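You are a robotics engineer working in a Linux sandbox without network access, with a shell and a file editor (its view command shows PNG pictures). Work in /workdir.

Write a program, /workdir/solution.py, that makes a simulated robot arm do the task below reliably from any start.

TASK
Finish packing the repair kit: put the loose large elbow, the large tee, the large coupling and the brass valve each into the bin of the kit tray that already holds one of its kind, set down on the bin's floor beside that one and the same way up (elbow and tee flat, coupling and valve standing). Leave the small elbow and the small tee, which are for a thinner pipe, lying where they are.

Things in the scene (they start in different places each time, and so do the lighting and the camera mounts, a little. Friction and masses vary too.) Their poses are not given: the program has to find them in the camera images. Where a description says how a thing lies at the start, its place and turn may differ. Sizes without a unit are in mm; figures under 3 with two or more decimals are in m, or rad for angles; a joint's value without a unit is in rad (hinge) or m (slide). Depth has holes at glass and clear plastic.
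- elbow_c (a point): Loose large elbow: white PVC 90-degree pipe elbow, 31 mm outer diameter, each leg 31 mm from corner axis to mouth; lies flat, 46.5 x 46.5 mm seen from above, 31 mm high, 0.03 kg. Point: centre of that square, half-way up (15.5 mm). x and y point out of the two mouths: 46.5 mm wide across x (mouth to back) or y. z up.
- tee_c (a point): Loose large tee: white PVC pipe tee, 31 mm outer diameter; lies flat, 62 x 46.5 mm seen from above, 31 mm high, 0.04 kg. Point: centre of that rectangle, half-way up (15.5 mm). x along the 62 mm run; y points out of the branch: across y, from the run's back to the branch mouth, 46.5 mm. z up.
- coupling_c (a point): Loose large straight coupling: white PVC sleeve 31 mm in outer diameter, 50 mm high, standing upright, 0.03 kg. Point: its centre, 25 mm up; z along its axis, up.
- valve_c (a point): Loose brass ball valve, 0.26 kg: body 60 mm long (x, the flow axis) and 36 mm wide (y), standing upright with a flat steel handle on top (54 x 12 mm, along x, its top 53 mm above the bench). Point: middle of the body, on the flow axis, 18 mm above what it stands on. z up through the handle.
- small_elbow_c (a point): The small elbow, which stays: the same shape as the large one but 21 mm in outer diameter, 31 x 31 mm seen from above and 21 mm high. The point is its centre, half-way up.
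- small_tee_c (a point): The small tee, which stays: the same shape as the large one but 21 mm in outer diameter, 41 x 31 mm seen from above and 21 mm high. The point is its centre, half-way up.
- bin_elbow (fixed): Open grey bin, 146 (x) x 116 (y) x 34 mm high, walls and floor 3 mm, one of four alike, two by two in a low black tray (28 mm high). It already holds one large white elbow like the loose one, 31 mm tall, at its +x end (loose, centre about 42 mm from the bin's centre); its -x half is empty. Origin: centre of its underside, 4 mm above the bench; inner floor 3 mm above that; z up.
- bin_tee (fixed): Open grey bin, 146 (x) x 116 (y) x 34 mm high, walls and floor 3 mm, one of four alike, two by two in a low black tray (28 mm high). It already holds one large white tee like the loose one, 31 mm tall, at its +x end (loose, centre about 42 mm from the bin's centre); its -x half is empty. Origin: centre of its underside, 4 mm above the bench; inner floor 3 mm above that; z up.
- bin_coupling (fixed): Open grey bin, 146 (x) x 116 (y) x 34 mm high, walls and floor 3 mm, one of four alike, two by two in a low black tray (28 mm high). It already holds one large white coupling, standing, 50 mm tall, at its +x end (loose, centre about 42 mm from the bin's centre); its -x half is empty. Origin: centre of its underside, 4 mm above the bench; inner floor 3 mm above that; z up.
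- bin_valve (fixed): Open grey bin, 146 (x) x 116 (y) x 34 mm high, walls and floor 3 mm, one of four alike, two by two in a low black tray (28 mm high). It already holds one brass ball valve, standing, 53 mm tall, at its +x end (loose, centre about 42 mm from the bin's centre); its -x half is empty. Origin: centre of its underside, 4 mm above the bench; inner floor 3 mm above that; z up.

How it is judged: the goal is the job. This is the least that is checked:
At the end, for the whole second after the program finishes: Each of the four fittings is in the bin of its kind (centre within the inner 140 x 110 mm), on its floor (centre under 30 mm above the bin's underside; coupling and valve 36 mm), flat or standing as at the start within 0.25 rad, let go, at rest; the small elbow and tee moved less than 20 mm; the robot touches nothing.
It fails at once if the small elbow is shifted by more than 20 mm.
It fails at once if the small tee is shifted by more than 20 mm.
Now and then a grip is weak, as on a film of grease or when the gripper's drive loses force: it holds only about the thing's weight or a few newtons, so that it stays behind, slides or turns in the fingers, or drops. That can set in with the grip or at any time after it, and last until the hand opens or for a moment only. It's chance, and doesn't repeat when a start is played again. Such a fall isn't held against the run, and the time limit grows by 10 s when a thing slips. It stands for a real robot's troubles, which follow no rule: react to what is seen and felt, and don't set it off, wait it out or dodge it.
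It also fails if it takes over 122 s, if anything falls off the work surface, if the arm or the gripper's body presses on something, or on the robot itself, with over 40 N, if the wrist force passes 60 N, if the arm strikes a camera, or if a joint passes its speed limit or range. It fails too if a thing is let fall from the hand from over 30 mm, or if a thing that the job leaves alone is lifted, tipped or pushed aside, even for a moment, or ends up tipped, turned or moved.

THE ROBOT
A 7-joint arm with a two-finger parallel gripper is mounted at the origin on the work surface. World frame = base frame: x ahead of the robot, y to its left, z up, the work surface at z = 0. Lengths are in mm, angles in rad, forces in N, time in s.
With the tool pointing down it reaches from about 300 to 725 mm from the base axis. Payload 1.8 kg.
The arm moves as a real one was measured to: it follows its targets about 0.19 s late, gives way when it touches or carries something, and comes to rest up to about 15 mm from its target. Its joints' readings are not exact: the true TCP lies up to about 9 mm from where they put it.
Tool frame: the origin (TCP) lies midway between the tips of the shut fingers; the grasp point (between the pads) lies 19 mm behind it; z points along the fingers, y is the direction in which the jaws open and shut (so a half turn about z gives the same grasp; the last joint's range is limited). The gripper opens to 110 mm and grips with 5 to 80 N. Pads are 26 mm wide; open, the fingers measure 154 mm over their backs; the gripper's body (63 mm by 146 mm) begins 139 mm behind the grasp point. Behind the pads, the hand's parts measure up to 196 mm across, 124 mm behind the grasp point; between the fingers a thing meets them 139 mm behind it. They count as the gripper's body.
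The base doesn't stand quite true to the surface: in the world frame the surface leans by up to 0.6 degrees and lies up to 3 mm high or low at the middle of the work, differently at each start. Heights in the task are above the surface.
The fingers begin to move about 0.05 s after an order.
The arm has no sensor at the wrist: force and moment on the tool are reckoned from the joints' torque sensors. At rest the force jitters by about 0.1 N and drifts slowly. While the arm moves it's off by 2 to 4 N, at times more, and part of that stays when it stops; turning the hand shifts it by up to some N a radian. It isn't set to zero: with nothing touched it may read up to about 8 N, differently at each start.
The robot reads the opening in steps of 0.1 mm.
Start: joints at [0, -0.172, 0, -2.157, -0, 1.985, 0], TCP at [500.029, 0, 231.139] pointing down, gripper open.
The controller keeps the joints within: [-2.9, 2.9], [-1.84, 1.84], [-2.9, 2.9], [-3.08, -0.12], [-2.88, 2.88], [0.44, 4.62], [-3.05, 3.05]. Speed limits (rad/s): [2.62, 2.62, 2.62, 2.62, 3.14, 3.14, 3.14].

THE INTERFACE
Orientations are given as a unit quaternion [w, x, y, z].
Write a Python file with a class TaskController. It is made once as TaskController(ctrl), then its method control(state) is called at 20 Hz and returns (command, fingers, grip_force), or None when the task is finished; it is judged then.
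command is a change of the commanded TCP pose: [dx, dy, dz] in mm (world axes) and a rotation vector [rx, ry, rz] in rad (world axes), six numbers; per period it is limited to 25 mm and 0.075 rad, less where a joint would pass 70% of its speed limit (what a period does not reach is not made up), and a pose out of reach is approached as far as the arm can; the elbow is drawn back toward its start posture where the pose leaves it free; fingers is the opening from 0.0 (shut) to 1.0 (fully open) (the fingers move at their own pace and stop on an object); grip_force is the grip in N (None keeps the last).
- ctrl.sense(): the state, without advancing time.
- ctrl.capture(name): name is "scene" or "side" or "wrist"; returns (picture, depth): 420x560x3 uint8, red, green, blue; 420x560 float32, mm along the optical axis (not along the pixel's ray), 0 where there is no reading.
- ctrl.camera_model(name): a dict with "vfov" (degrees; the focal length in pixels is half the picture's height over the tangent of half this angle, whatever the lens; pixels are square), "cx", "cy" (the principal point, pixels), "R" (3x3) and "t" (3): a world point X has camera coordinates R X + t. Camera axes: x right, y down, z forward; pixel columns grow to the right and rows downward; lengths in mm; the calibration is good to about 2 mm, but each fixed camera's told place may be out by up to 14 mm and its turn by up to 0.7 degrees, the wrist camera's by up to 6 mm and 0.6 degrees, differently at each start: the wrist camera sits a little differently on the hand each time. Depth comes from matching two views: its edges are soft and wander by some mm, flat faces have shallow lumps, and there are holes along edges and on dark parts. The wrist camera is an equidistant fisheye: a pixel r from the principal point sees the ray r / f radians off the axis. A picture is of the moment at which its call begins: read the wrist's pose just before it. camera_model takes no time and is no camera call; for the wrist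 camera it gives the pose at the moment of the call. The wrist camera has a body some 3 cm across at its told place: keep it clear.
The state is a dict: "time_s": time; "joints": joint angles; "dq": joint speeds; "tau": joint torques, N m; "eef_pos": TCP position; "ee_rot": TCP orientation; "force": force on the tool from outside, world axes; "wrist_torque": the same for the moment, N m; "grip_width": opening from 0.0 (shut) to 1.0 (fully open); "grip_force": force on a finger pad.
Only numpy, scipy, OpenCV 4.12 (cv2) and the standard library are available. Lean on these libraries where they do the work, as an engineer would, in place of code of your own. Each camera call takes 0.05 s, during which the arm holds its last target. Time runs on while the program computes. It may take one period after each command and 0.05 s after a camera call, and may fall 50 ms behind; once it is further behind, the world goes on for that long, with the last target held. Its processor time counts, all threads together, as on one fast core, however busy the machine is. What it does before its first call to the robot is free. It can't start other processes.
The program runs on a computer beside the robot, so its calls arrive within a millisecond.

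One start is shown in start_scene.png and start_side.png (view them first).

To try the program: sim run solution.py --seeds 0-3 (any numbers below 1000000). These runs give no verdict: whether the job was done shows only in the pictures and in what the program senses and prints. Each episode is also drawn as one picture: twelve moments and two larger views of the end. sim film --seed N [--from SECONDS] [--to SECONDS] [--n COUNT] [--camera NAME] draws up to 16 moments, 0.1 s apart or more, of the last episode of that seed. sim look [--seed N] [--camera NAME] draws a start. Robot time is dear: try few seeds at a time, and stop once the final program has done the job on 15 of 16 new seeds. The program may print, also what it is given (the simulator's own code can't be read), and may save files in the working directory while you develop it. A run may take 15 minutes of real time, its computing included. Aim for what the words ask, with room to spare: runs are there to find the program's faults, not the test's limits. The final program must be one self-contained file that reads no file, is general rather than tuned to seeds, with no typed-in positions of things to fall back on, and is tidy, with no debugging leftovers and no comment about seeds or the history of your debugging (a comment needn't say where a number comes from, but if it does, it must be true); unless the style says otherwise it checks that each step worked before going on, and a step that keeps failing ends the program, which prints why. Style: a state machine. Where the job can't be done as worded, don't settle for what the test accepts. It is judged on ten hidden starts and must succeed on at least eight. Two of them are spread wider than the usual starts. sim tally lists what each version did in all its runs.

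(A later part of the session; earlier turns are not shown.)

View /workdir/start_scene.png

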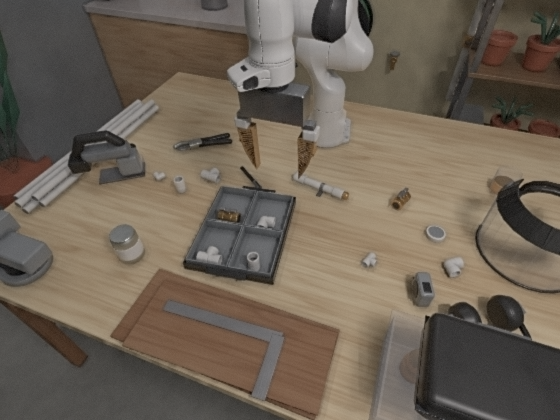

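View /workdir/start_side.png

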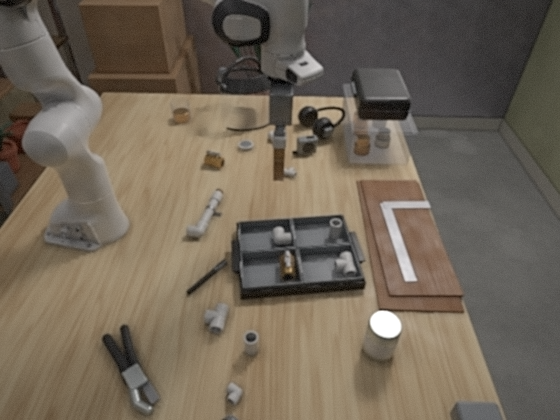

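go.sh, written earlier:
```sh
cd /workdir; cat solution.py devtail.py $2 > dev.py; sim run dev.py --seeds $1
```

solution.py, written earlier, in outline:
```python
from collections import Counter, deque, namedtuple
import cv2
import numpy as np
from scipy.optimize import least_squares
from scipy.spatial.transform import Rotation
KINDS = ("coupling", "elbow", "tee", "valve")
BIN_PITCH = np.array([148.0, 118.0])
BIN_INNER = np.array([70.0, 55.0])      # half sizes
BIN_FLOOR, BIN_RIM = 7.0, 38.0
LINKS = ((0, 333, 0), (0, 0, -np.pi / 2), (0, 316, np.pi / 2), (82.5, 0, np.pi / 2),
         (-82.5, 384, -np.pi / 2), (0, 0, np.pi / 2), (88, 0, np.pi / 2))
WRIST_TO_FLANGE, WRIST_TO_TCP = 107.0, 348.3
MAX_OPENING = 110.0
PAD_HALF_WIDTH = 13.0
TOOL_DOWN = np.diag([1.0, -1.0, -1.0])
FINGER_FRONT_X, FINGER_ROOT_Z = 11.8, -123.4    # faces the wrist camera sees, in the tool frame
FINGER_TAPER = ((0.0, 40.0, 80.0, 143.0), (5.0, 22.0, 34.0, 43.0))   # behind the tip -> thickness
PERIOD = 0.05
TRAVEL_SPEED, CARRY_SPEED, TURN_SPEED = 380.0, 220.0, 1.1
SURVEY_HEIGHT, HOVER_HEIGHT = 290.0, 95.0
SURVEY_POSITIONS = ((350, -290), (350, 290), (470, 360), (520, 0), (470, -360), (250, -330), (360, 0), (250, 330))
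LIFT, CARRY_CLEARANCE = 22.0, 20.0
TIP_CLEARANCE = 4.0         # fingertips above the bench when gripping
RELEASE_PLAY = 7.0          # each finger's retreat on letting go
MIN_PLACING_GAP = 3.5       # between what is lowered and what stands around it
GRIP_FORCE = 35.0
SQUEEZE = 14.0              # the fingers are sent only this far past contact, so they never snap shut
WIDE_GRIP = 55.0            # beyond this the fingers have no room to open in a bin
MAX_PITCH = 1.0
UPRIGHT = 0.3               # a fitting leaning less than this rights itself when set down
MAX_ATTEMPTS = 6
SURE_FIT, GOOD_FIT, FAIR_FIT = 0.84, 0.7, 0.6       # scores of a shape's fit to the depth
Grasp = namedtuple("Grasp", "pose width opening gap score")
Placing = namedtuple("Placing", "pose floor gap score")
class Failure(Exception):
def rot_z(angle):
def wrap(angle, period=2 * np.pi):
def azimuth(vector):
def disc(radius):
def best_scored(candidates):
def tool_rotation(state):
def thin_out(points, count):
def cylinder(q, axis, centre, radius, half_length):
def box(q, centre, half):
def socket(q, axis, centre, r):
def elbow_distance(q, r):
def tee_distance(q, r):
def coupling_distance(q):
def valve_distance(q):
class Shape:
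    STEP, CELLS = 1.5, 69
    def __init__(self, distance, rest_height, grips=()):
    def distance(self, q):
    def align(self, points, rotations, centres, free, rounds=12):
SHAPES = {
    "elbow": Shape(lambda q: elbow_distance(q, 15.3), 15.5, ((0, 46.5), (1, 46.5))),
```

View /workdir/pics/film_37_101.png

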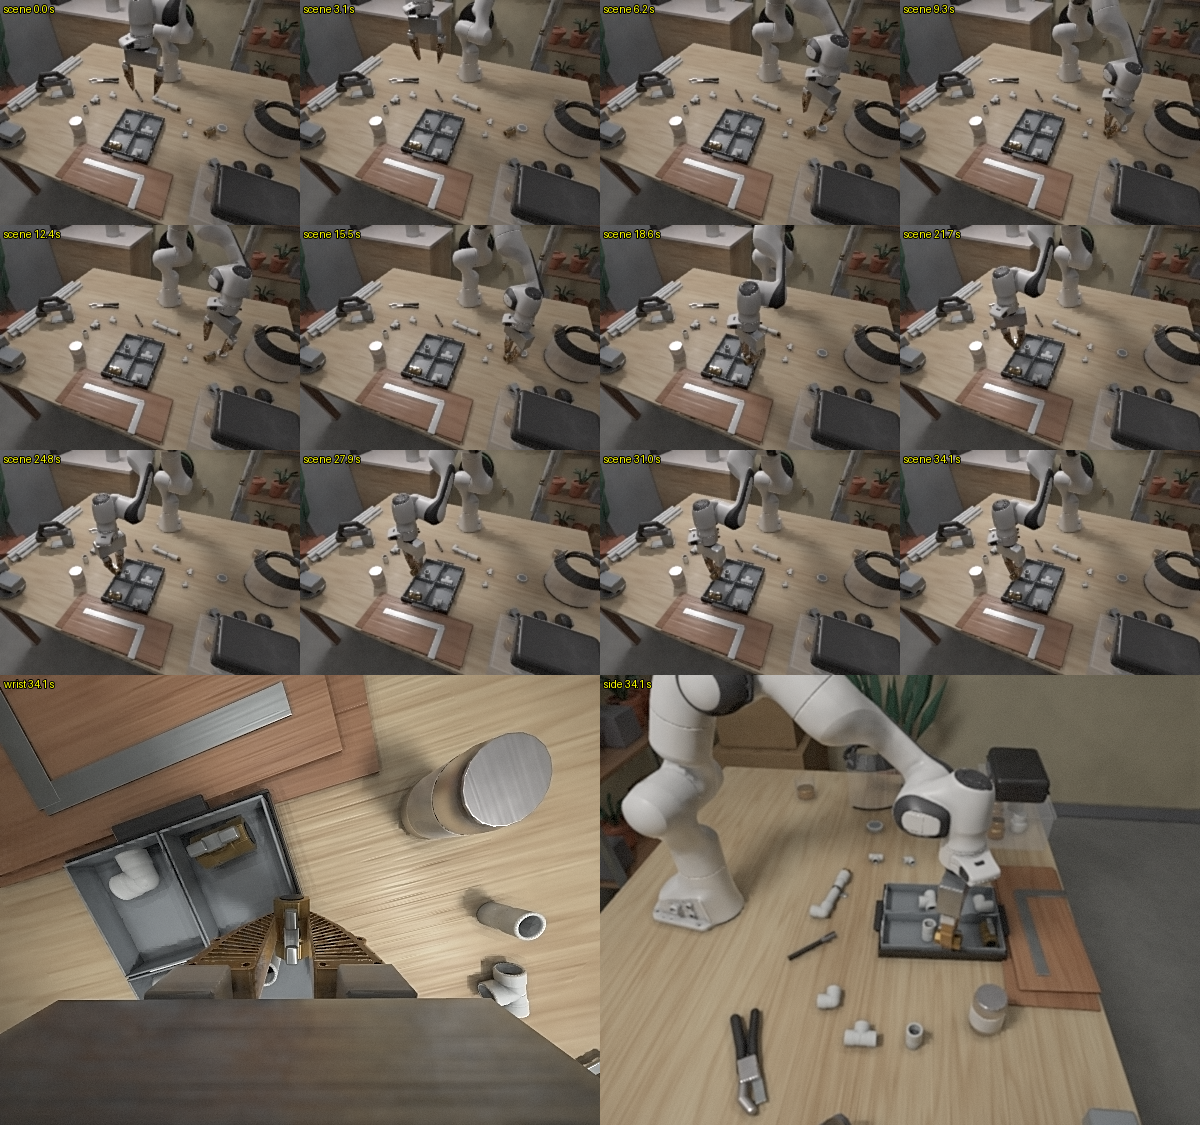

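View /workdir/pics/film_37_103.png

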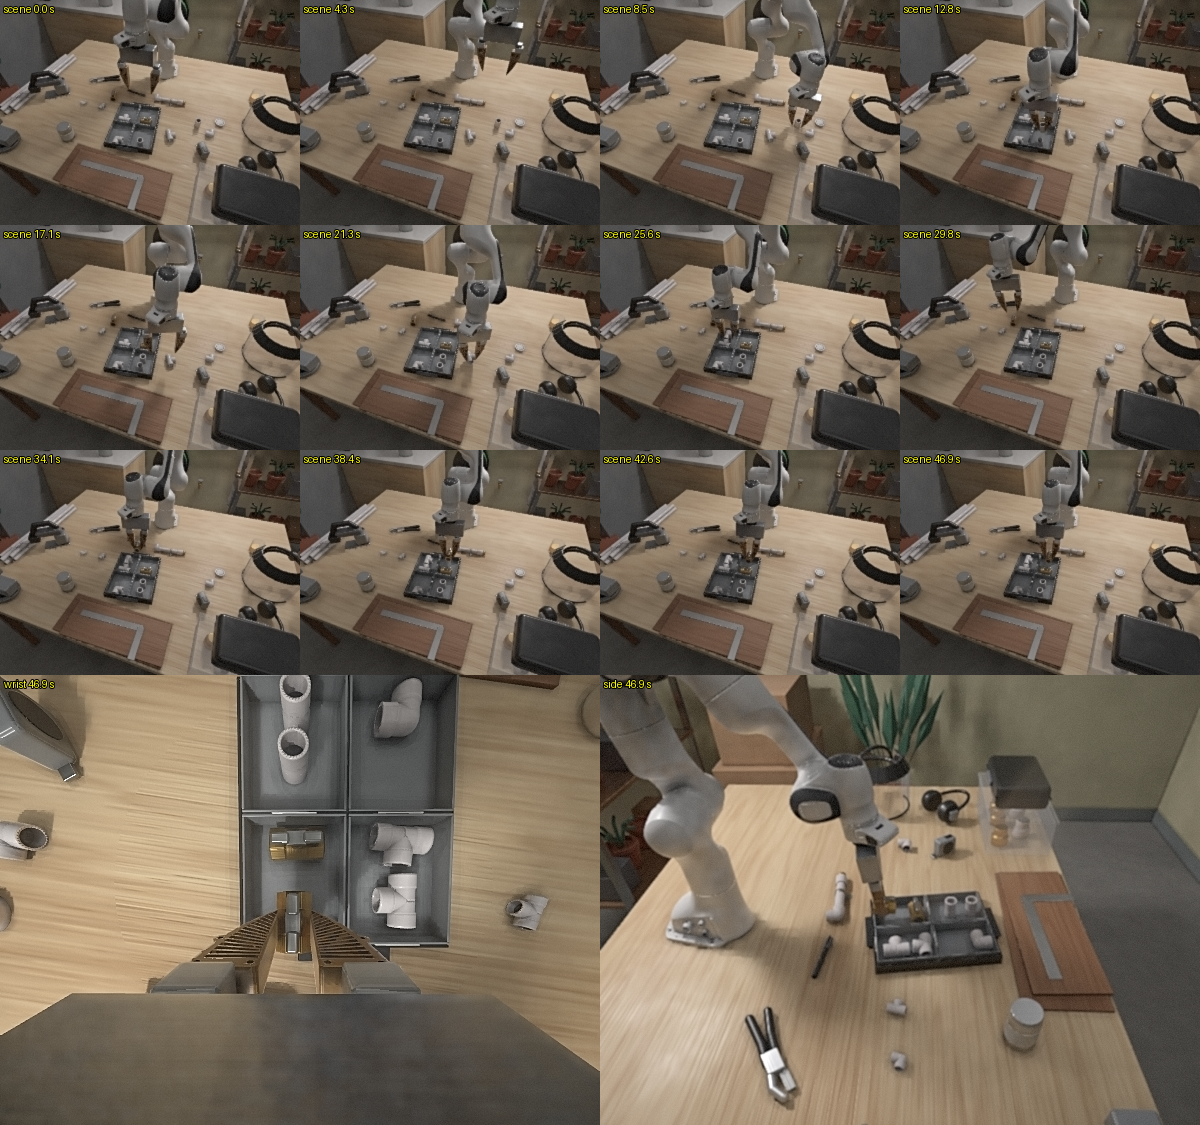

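```bash
cd /workdir && bash go.sh 101,103 2>&1 | tail -80; cat replay.py
```

```text
seed 101: ran (27.26 s, 0.61 s of it while the program computed)
  peaks (forces smoothed over 0.04 s; joint_speed as a share of its limit): {'wrist_N': 15.77, 'joint_speed': 0.37}
  printed:
    ID 08883
       6.8   grasp valve [443.08 368.27   4.    -0.73   0.  ] open 60 gap 40 fit 0.94
             held [ 0.29  0.13 -0.25] turn 0.00 score 0.92 w 33.0
             held [-0.71 -0.33  0.16] turn 0.00 score 0.90 w 33.0
      16.2 s  valve: met something 30 mm above where it should stand
             held [ 0.32 -0.13 -0.47] turn 0.00 score 0.90 w 33.0
      16.9   placed [ 591.18 -132.91    9.23   -0.29    0.  ] gap 4
      18.4 s  valve: met something 31 mm above where it should stand
             held [ 0.55  0.22 -0.44] turn 0.00 score 0.91 w 33.0
      19.1   placed [ 607.6  -121.21    8.76   -0.24    0.  ] gap 12
      20.3 s  valve: met something 30 mm above where it should stand
             held [-0.65  0.02 -0.47] turn 0.00 score 0.91 w 33.0
      21.0   placed [ 610.6  -118.19    8.32   -0.25    0.  ] gap 14
      22.3 s  valve: met something 31 mm above where it should stand
             held [ 0.03 -0.13 -0.33] turn 0.00 score 0.91 w 33.0
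      23.0   placed [ 617.47 -118.      7.85   -0.26    0.  ] gap 12
      24.0 s  valve: met something 30 mm above where it should stand
             held [ 0.3  -0.08 -0.4 ] turn 0.00 score 0.90 w 33.0
      24.7   placed [ 615.23 -116.67    7.52   -0.26    0.  ] gap 12
      26.0 s  valve: met something 31 mm above where it should stand
    Stopped set_down the valve is still not packed after 6 attempts
seed 103: ran (59.58 s, 0.93 s of it while the program computed)
  peaks (forces smoothed over 0.04 s; joint_speed as a share of its limit): {'wrist_N': 10.39, 'joint_speed': 0.35}
  printed:
    ID 61986
       6.7   grasp coupling [429.81 309.    10.    -0.     0.  ] open 55 gap 27 fit 0.95
             held [-0.99 -0.27 -0.02] turn 0.00 score 0.92 w 28.3
             held [ 0.01 -0.33 -0.1 ] turn 0.00 score 0.92 w 28.3
      15.7   placed [600.67  48.11  12.86   0.14   0.  ] gap 16
      16.2 s  coupling: packed
             in bin at [-20.24  -0.25] z 32.0 lean 0.00 fit 0.97
      17.5   grasp tee [552.19 185.46   4.     0.5    0.  ] open 70 gap 25 fit 0.96
             held [1.44 0.03 0.01] turn 0.00 score 0.98 w 43.9
             held [-0.17 -0.1   0.01] turn 0.00 score 0.86 w 43.9
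      27.0   placed [462.03 -93.38   9.     0.15   0.  ] gap 10
      27.7 s  tee: packed
             in bin at [-23.26  -1.86] z 22.5 lean 0.00 fit 0.96
      29.1   grasp valve [ 371.02 -239.66    4.      0.38    0.  ] open 60 gap 40 fit 0.93
             held [2.81 0.68 0.12] turn 0.00 score 0.94 w 33.2
             held [-0.34 -0.58 -0.15] turn 0.00 score 0.93 w 33.2
      36.3 s  valve: met something 25 mm above where it should stand
             held [-0.24  0.09  0.34] turn 0.14 score 0.83 w 33.1
      37.0   placed [425.74  23.27   8.96   0.15   0.  ] gap 14
      41.5   placed [429.77  24.39   8.79   0.15  -0.13] gap 12
      42.6 s  valve: packed
             in bin at [-19.89  -3.88] z 25.0 lean 0.00 fit 0.83
      45.0   grasp elbow [471.32 382.17   4.     1.51   0.  ] open 70 gap 34 fit 0.96
             held [ 2.01 -0.13  0.25] turn 0.00 score 0.97 w 43.8
             held [ 0.13 -0.12 -0.01] turn 0.00 score 0.93 w 43.8
      55.8   placed [585.06 -75.7    9.33   0.16   0.  ] gap 10
      56.4 s  elbow: packed
             in bin at [-28.83  -2.97] z 22.5 lean 0.00 fit 0.61
    All four fittings are packed.
seed 101 drawn, picture: /workdir/pics/film_39_101.png
seed 103 drawn, picture: /workdir/pics/film_39_103.png
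2 run
import pickle,sys,numpy as np,cv2
import solution as so
from rp import show
class Rep:
    def __init__(s,D): s.S=D['shots'];s.i=0
    def sense(s): return s.S[min(s.i,len(s.S)-1)]['st']
    def camera_model(s,n): return s.S[s.i]['m']
    def capture(s,n): s.i+=1; return s.S[s.i-1]['im'],s.S[s.i-1]['d']
def replay(id,until):
    D=load(id); c=Rep(D); T=so.TaskController(c)
    for l in D['log']:
        if l['st']['time_s']>until or T.control(l['st']) is None: break
    return T,D
def timeline(id):
    L=pickle.load(open(f'data/r{id}.pkl','rb'))['log']; p=None
    for l in L:
        if l['state']!=p: print('%.1f %s'%(l['st']['time_s'],l['state']),end=' | '); p=l['state']
    print()

import glob
def load(id):
    D=pickle.load(open(f'data/r{id}.pkl','rb'))
    for f in sorted(glob.glob(f'data/r{id}.*.shots')): D['shots']+=pickle.load(open(f,'rb'))
    return D
def pics(D,t0,t1,fn='v.png'):
    ims=[s['im'][...,::-1].copy() for s in D['shots'] if t0<=s['st']['time_s']<=t1][:9]
    for im,s in zip(ims,[s for s in D['shots'] if t0<=s['st']['time_s']<=t1]): cv2.putText(im,'%.1f'%s['st']['time_s'],(5,410),0,1,(0,255,255),2)
    while len(ims)%3: ims.append(ims[0]*0)
    cv2.imwrite(fn,np.vstack([np.hstack(ims[i:i+3]) for i in range(0,len(ims),3)]))
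```

```bash
cd /workdir && cat > tv.py <<'E'
import sys,numpy as np,cv2
import solution as so
from replay import *
views=[]
_l=so.TaskController.look
def look(s):
    v=_l(s); views.append((s.arm.state['time_s'],v,s.held)); return v
so.TaskController.look=look
T,D=replay(sys.argv[1],float(sys.argv[2]))
t0=float(sys.argv[3]) if len(sys.argv)>3 else 0
ims=[]
for t,v,h in views:
    print('%.1f'%t,v.tcp.round(1),v.tray and (v.tray.centre.round(1),round(v.tray.yaw,3)),'bench %.1f'%v.bench_z, h and h.centre.round(1))
    if t<t0: continue
    im=cv2.cvtColor(v.hsv,cv2.COLOR_HSV2BGR)
    H=v.points[...,2]; m=v.valid&(v.hsv[...,1]<70)&(v.hsv[...,2]<v.bench_brightness)&(H>27)&(H<42)
    im[m]=(0,255,0)
    if v.tray:
        r,c,_=v.camera.project((v.tray.rim_points()-v.tcp)@v.tool)
        for a,b in zip(r,c): cv2.circle(im,(int(b),int(a)),0,(0,0,255),1)
    cv2.putText(im,'%.1f'%t,(5,410),0,1,(0,255,255),2); ims.append(im)
ims=ims[:9]
while len(ims)%3: ims.append(ims[0]*0)
cv2.imwrite('v%s.png'%sys.argv[1],np.vstack([np.hstack(ims[i:i+3]) for i in range(0,len(ims),3)]))
E
python3 tv.py 08883 27; python3 tv.py 61986 43 29
```

```text
  16.2 s  valve: met something 30 mm above where it should stand
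  18.4 s  valve: met something 31 mm above where it should stand
  20.3 s  valve: met something 30 mm above where it should stand
  22.3 s  valve: met something 31 mm above where it should stand
  24.0 s  valve: met something 30 mm above where it should stand
  26.0 s  valve: met something 31 mm above where it should stand
Stopped in state set_down: the valve is still not packed after 6 attempts
0.0 [500.6  -0.  230.2] (array([598.8, -12.1]), np.float64(0.041)) bench 1.5 None
2.0 [ 350.  -291.6  289.3] (array([591.7, -15.3]), np.float64(0.038)) bench 0.9 None
4.7 [349.3 292.1 290.6] (array([596.1,  -9.6]), np.float64(0.041)) bench -2.0 None
6.8 [443.4 364.8  92.8] (array([582.3, -30.3]), np.float64(-0.161)) bench 0.1 None
10.2 [444.2 368.8  27.6] (array([562.4, -52.7]), np.float64(-0.342)) bench 0.3 [ -0.1  -0.  -15.8]
14.5 [ 586.4 -123.9   59.9] (array([568.9, -52. ]), np.float64(-0.289)) bench 3.7 [  0.2   0.1 -16. ]
16.9 [ 593.5 -132.9   56.1] (array([574.1, -51.8]), np.float64(-0.242)) bench 3.8 [ -0.5  -0.2 -15.8]
19.1 [ 610.2 -121.4   56.5] (array([577.9, -49. ]), np.float64(-0.247)) bench 4.1 [ -0.2  -0.3 -16.3]
21.0 [ 612.9 -118.2   55.9] (array([580. , -47.1]), np.float64(-0.256)) bench 4.1 [  0.4  -0.1 -16.7]
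23.0 [ 620.  -118.    55.6] (array([582.9, -46.8]), np.float64(-0.261)) bench 4.2 [ -0.3  -0.1 -17.2]
24.7 [ 617.2 -117.2   54.7] (array([586.3, -47.1]), np.float64(-0.261)) bench 4.2 [ -0.2  -0.2 -17.5]
  16.2 s  coupling: packed
  27.7 s  tee: packed
  36.3 s  valve: met something 25 mm above where it should stand
  42.6 s  valve: packed
0.0 [500.6  -0.  231. ] (array([551.5, -21.6]), np.float64(0.142)) bench 0.7 None
2.1 [ 350.  -291.6  290.8] (array([546.3, -25.7]), np.float64(0.136)) bench -0.6 None
4.8 [349.3 292.1 289.3] (array([548.2, -20.6]), np.float64(0.133)) bench -0.7 None
6.7 [427.4 306.4  93.1] (array([553.5, -14.4]), np.float64(0.147)) bench 0.9 None
9.9 [432.6 310.6  35. ] (array([555.5, -12.8]), np.float64(0.149)) bench 1.1 [  0.8  -0.  -16.6]
12.3 [596.8  51.5  63.9] (array([559.9, -16.4]), np.float64(0.136)) bench 2.0 [ -0.2  -0.3 -16.6]
16.2 [600.5  49.5  92.2] (array([559.2, -18.8]), np.float64(0.163)) bench 2.1 None
17.5 [548.  183.2  96.8] (array([561.5, -16.3]), np.float64(0.163)) bench 1.7 None
20.9 [555.1 185.5  29.2] (array([563.1, -14.3]), np.float64(0.167)) bench 1.9 [  1.2   0.  -13.2]
23.6 [472.6 -90.4  59.7] (array([553.4, -19.7]), np.float64(0.152)) bench 0.6 [  2.6   0.  -13.2]
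27.7 [461.8 -92.2  93.2] (array([551.5, -20.7]), np.float64(0.148)) bench 0.5 None
29.1 [ 365.6 -240.1   96.6] (array([543.2, -23.4]), np.float64(0.148)) bench -0.2 None
32.6 [ 373.2 -239.8   27.5] (array([538.9, -21.6]), np.float64(0.173)) bench -0.2 [  1.5   0.  -16.2]
34.8 [431.   21.5  59. ] (array([536.3, -19.9]), np.float64(0.149)) bench 0.2 [  4.3   0.7 -16.1]
37.0 [425.8  22.6  51.8] (array([533. , -20.1]), np.float64(0.147)) bench 0.2 [  3.9   0.1 -16.2]
42.6 [435.1  24.7  93. ] (array([533.5, -20.9]), np.float64(0.141)) bench 0.3 None
```

View /workdir/v08883.png

View /workdir/v61986.png

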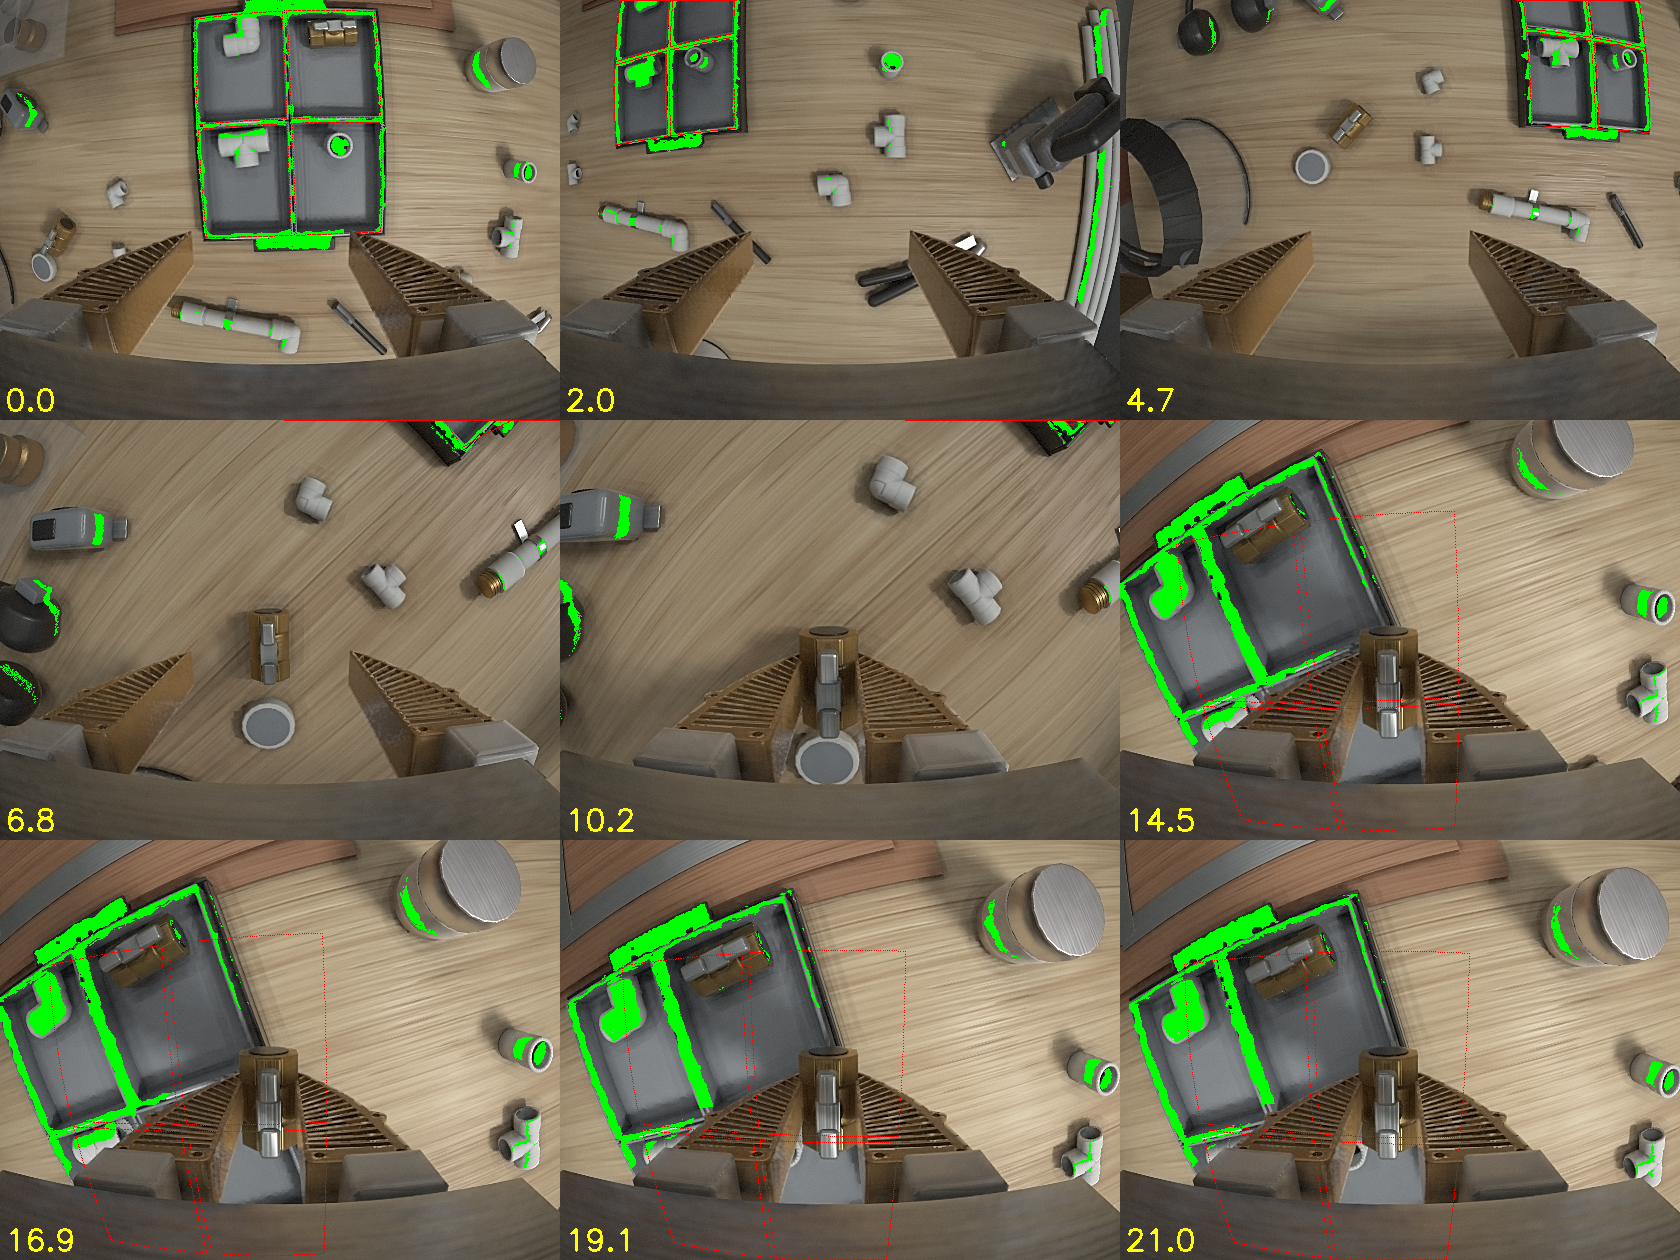

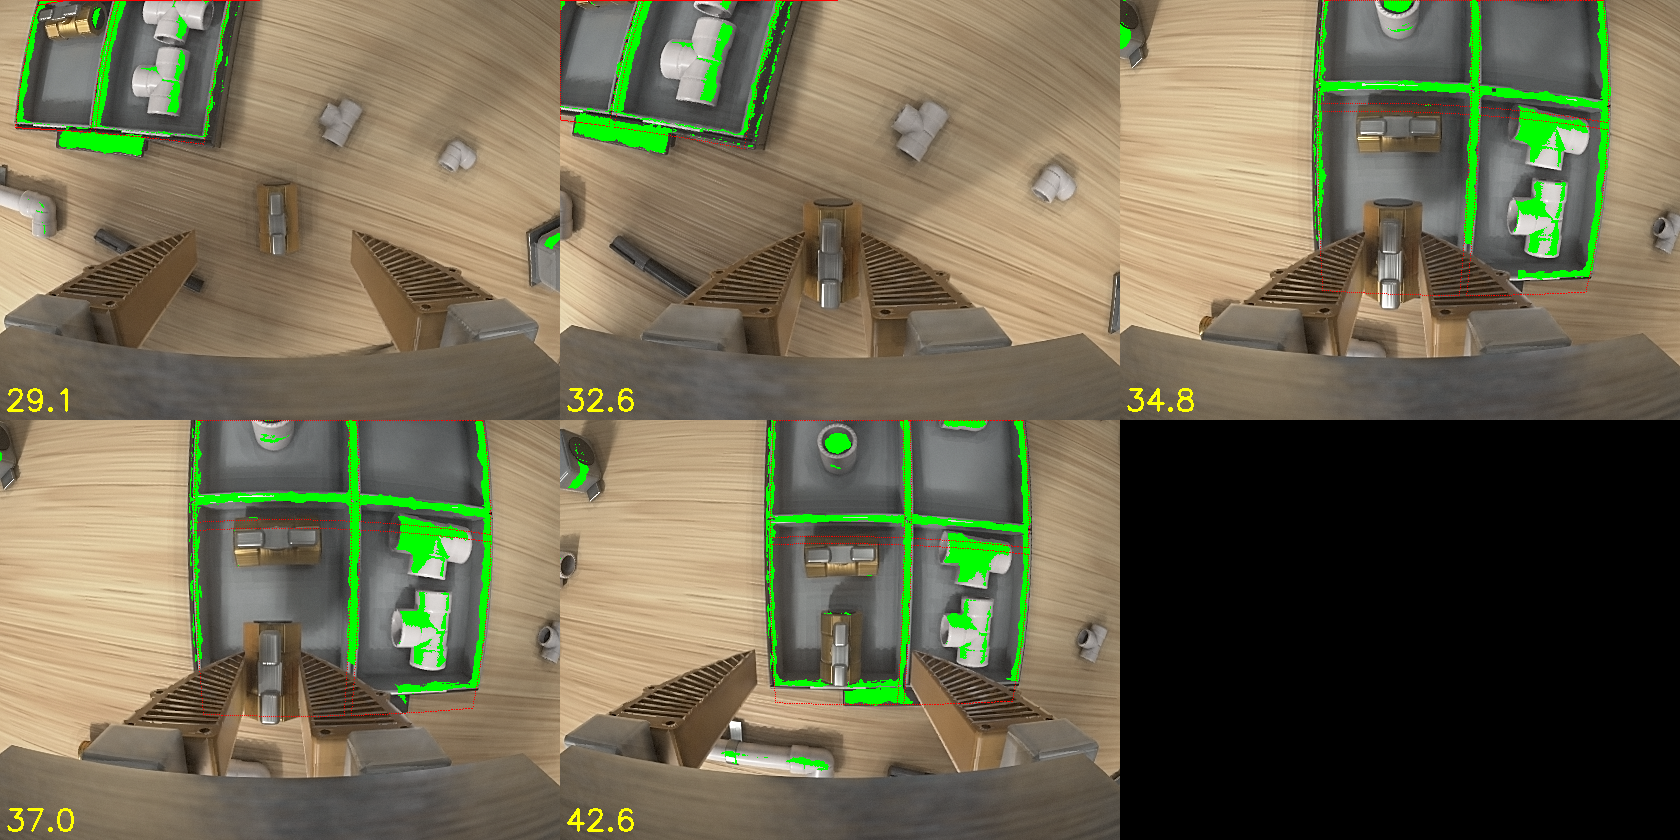

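```bash
cd /workdir && ls data | grep -c pkl; ls data | grep shots | cut -d. -f1 | sort -u | tr '\n' ' '; grep -n "refit_tray\|find_tray\|self.tray\b" solution.py | head -60; cat > hh.py <<'E'
import numpy as np,cv2,solution as so
from replay import *
import matplotlib; matplotlib.use('Agg'); import matplotlib.pyplot as plt
D=load('61986'); c=Rep(D); cam=so.WristCamera(c); cam.calibrate()
vs=[so.View(cam) for _ in range(len(D['shots'])-1)]
tr=vs[0].find_tray()
fig,ax=plt.subplots(2,3,figsize=(20,12))
for a,i in zip(ax.flat,(0,1,11,12,13,15)):
    v=vs[i]; p=v.points[v.valid]; l=tr.to_local(p[:,:2]); m=(abs(l)<(200,160)).all(1)
    o=np.argsort(p[m,2]); s=a.scatter(l[m,0][o],l[m,1][o],c=p[m,2][o],s=2,vmin=15,vmax=45,cmap='turbo'); a.set_aspect(1); a.set_xlim(-200,200); a.set_ylim(-160,160)
plt.colorbar(s); plt.tight_layout(); plt.savefig('v.png',dpi=80)
E
python3 hh.py
```

```text
36
r01611 r01627 r07704 r08883 r15811 r16705 r29267 r35993 r41948 r45538 r53341 r57138 r57903 r61986 r84836 r88560 r93405 r97377 332:        self.tray = tray and self.refit_tray(tray)
360:    def find_tray(self):
377:        self.tray = self.refit_tray(best) if best_score > 0.4 else None
378:        return self.tray
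380:    def refit_tray(self, tray):
396:        return BIN_FLOOR if self.tray and self.tray.covers(xy) else 0.0
414:        if self.tray:
416:            wall = (self.tray.wall_gap(points[:, :2]) < 3.0) & (points[:, 2] < BIN_RIM + 3)
417:            raised[raised] = ~(self.tray.covers(points[:, :2], 5.0) & (wall | (points[:, 2] < BIN_FLOOR + 9)))
481:                    if not self.tray.covers(part.centre[:2]):
911:        self.tray = None
951:            self.tray = self.tray or view.find_tray()
952:            if not self.tray:
956:                if self.tray.covers(part.centre[:2]):
957:                    known, part = self.twins, part.moved(0.0, -self.tray.centre).moved(-self.tray.yaw, (0, 0))
963:        if not self.tray:
970:        clutter.heights[clutter.footprint(self.tray.rim_points()[:, :2], 10)] = 0
1120:        xy = self.tray.centre * (1 - 85 / np.linalg.norm(self.tray.centre))
1138:        self.view = view = View(self.camera, self.tray, self.held)
1139:        self.bench_z, self.tray = view.bench_z, view.tray
1174:        return [twin.moved(self.tray.yaw, self.tray.centre) for twin in self.twins.values()]
1181:        return (self.tray.bin_of(part.centre[:2]) == self.bin_for(kind)
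1238:        obstacles.draw(self.tray.rim_points())
1239:        support = BIN_FLOOR if self.tray.covers(part.centre[:2]) else 0.0
1257:        middle = self.tray.bin_centre(self.bin_for(self.kind))
1259:        spots = [(self.tray.to_world(middle + (away * x, y)), 0.1 * np.hypot(x - 25, y))
1261:        placing = plan_placing(self.held, self.held_width, spots, self.tray.yaw + np.arange(4) * np.pi / 2, pitch,
Traceback (most recent call last):
  File "/workdir/hh.py", line 3, in <module>
    import matplotlib; matplotlib.use('Agg'); import matplotlib.pyplot as plt
    ^^^^^^^^^^^^^^^^^
ModuleNotFoundError: No module named 'matplotlib'
```

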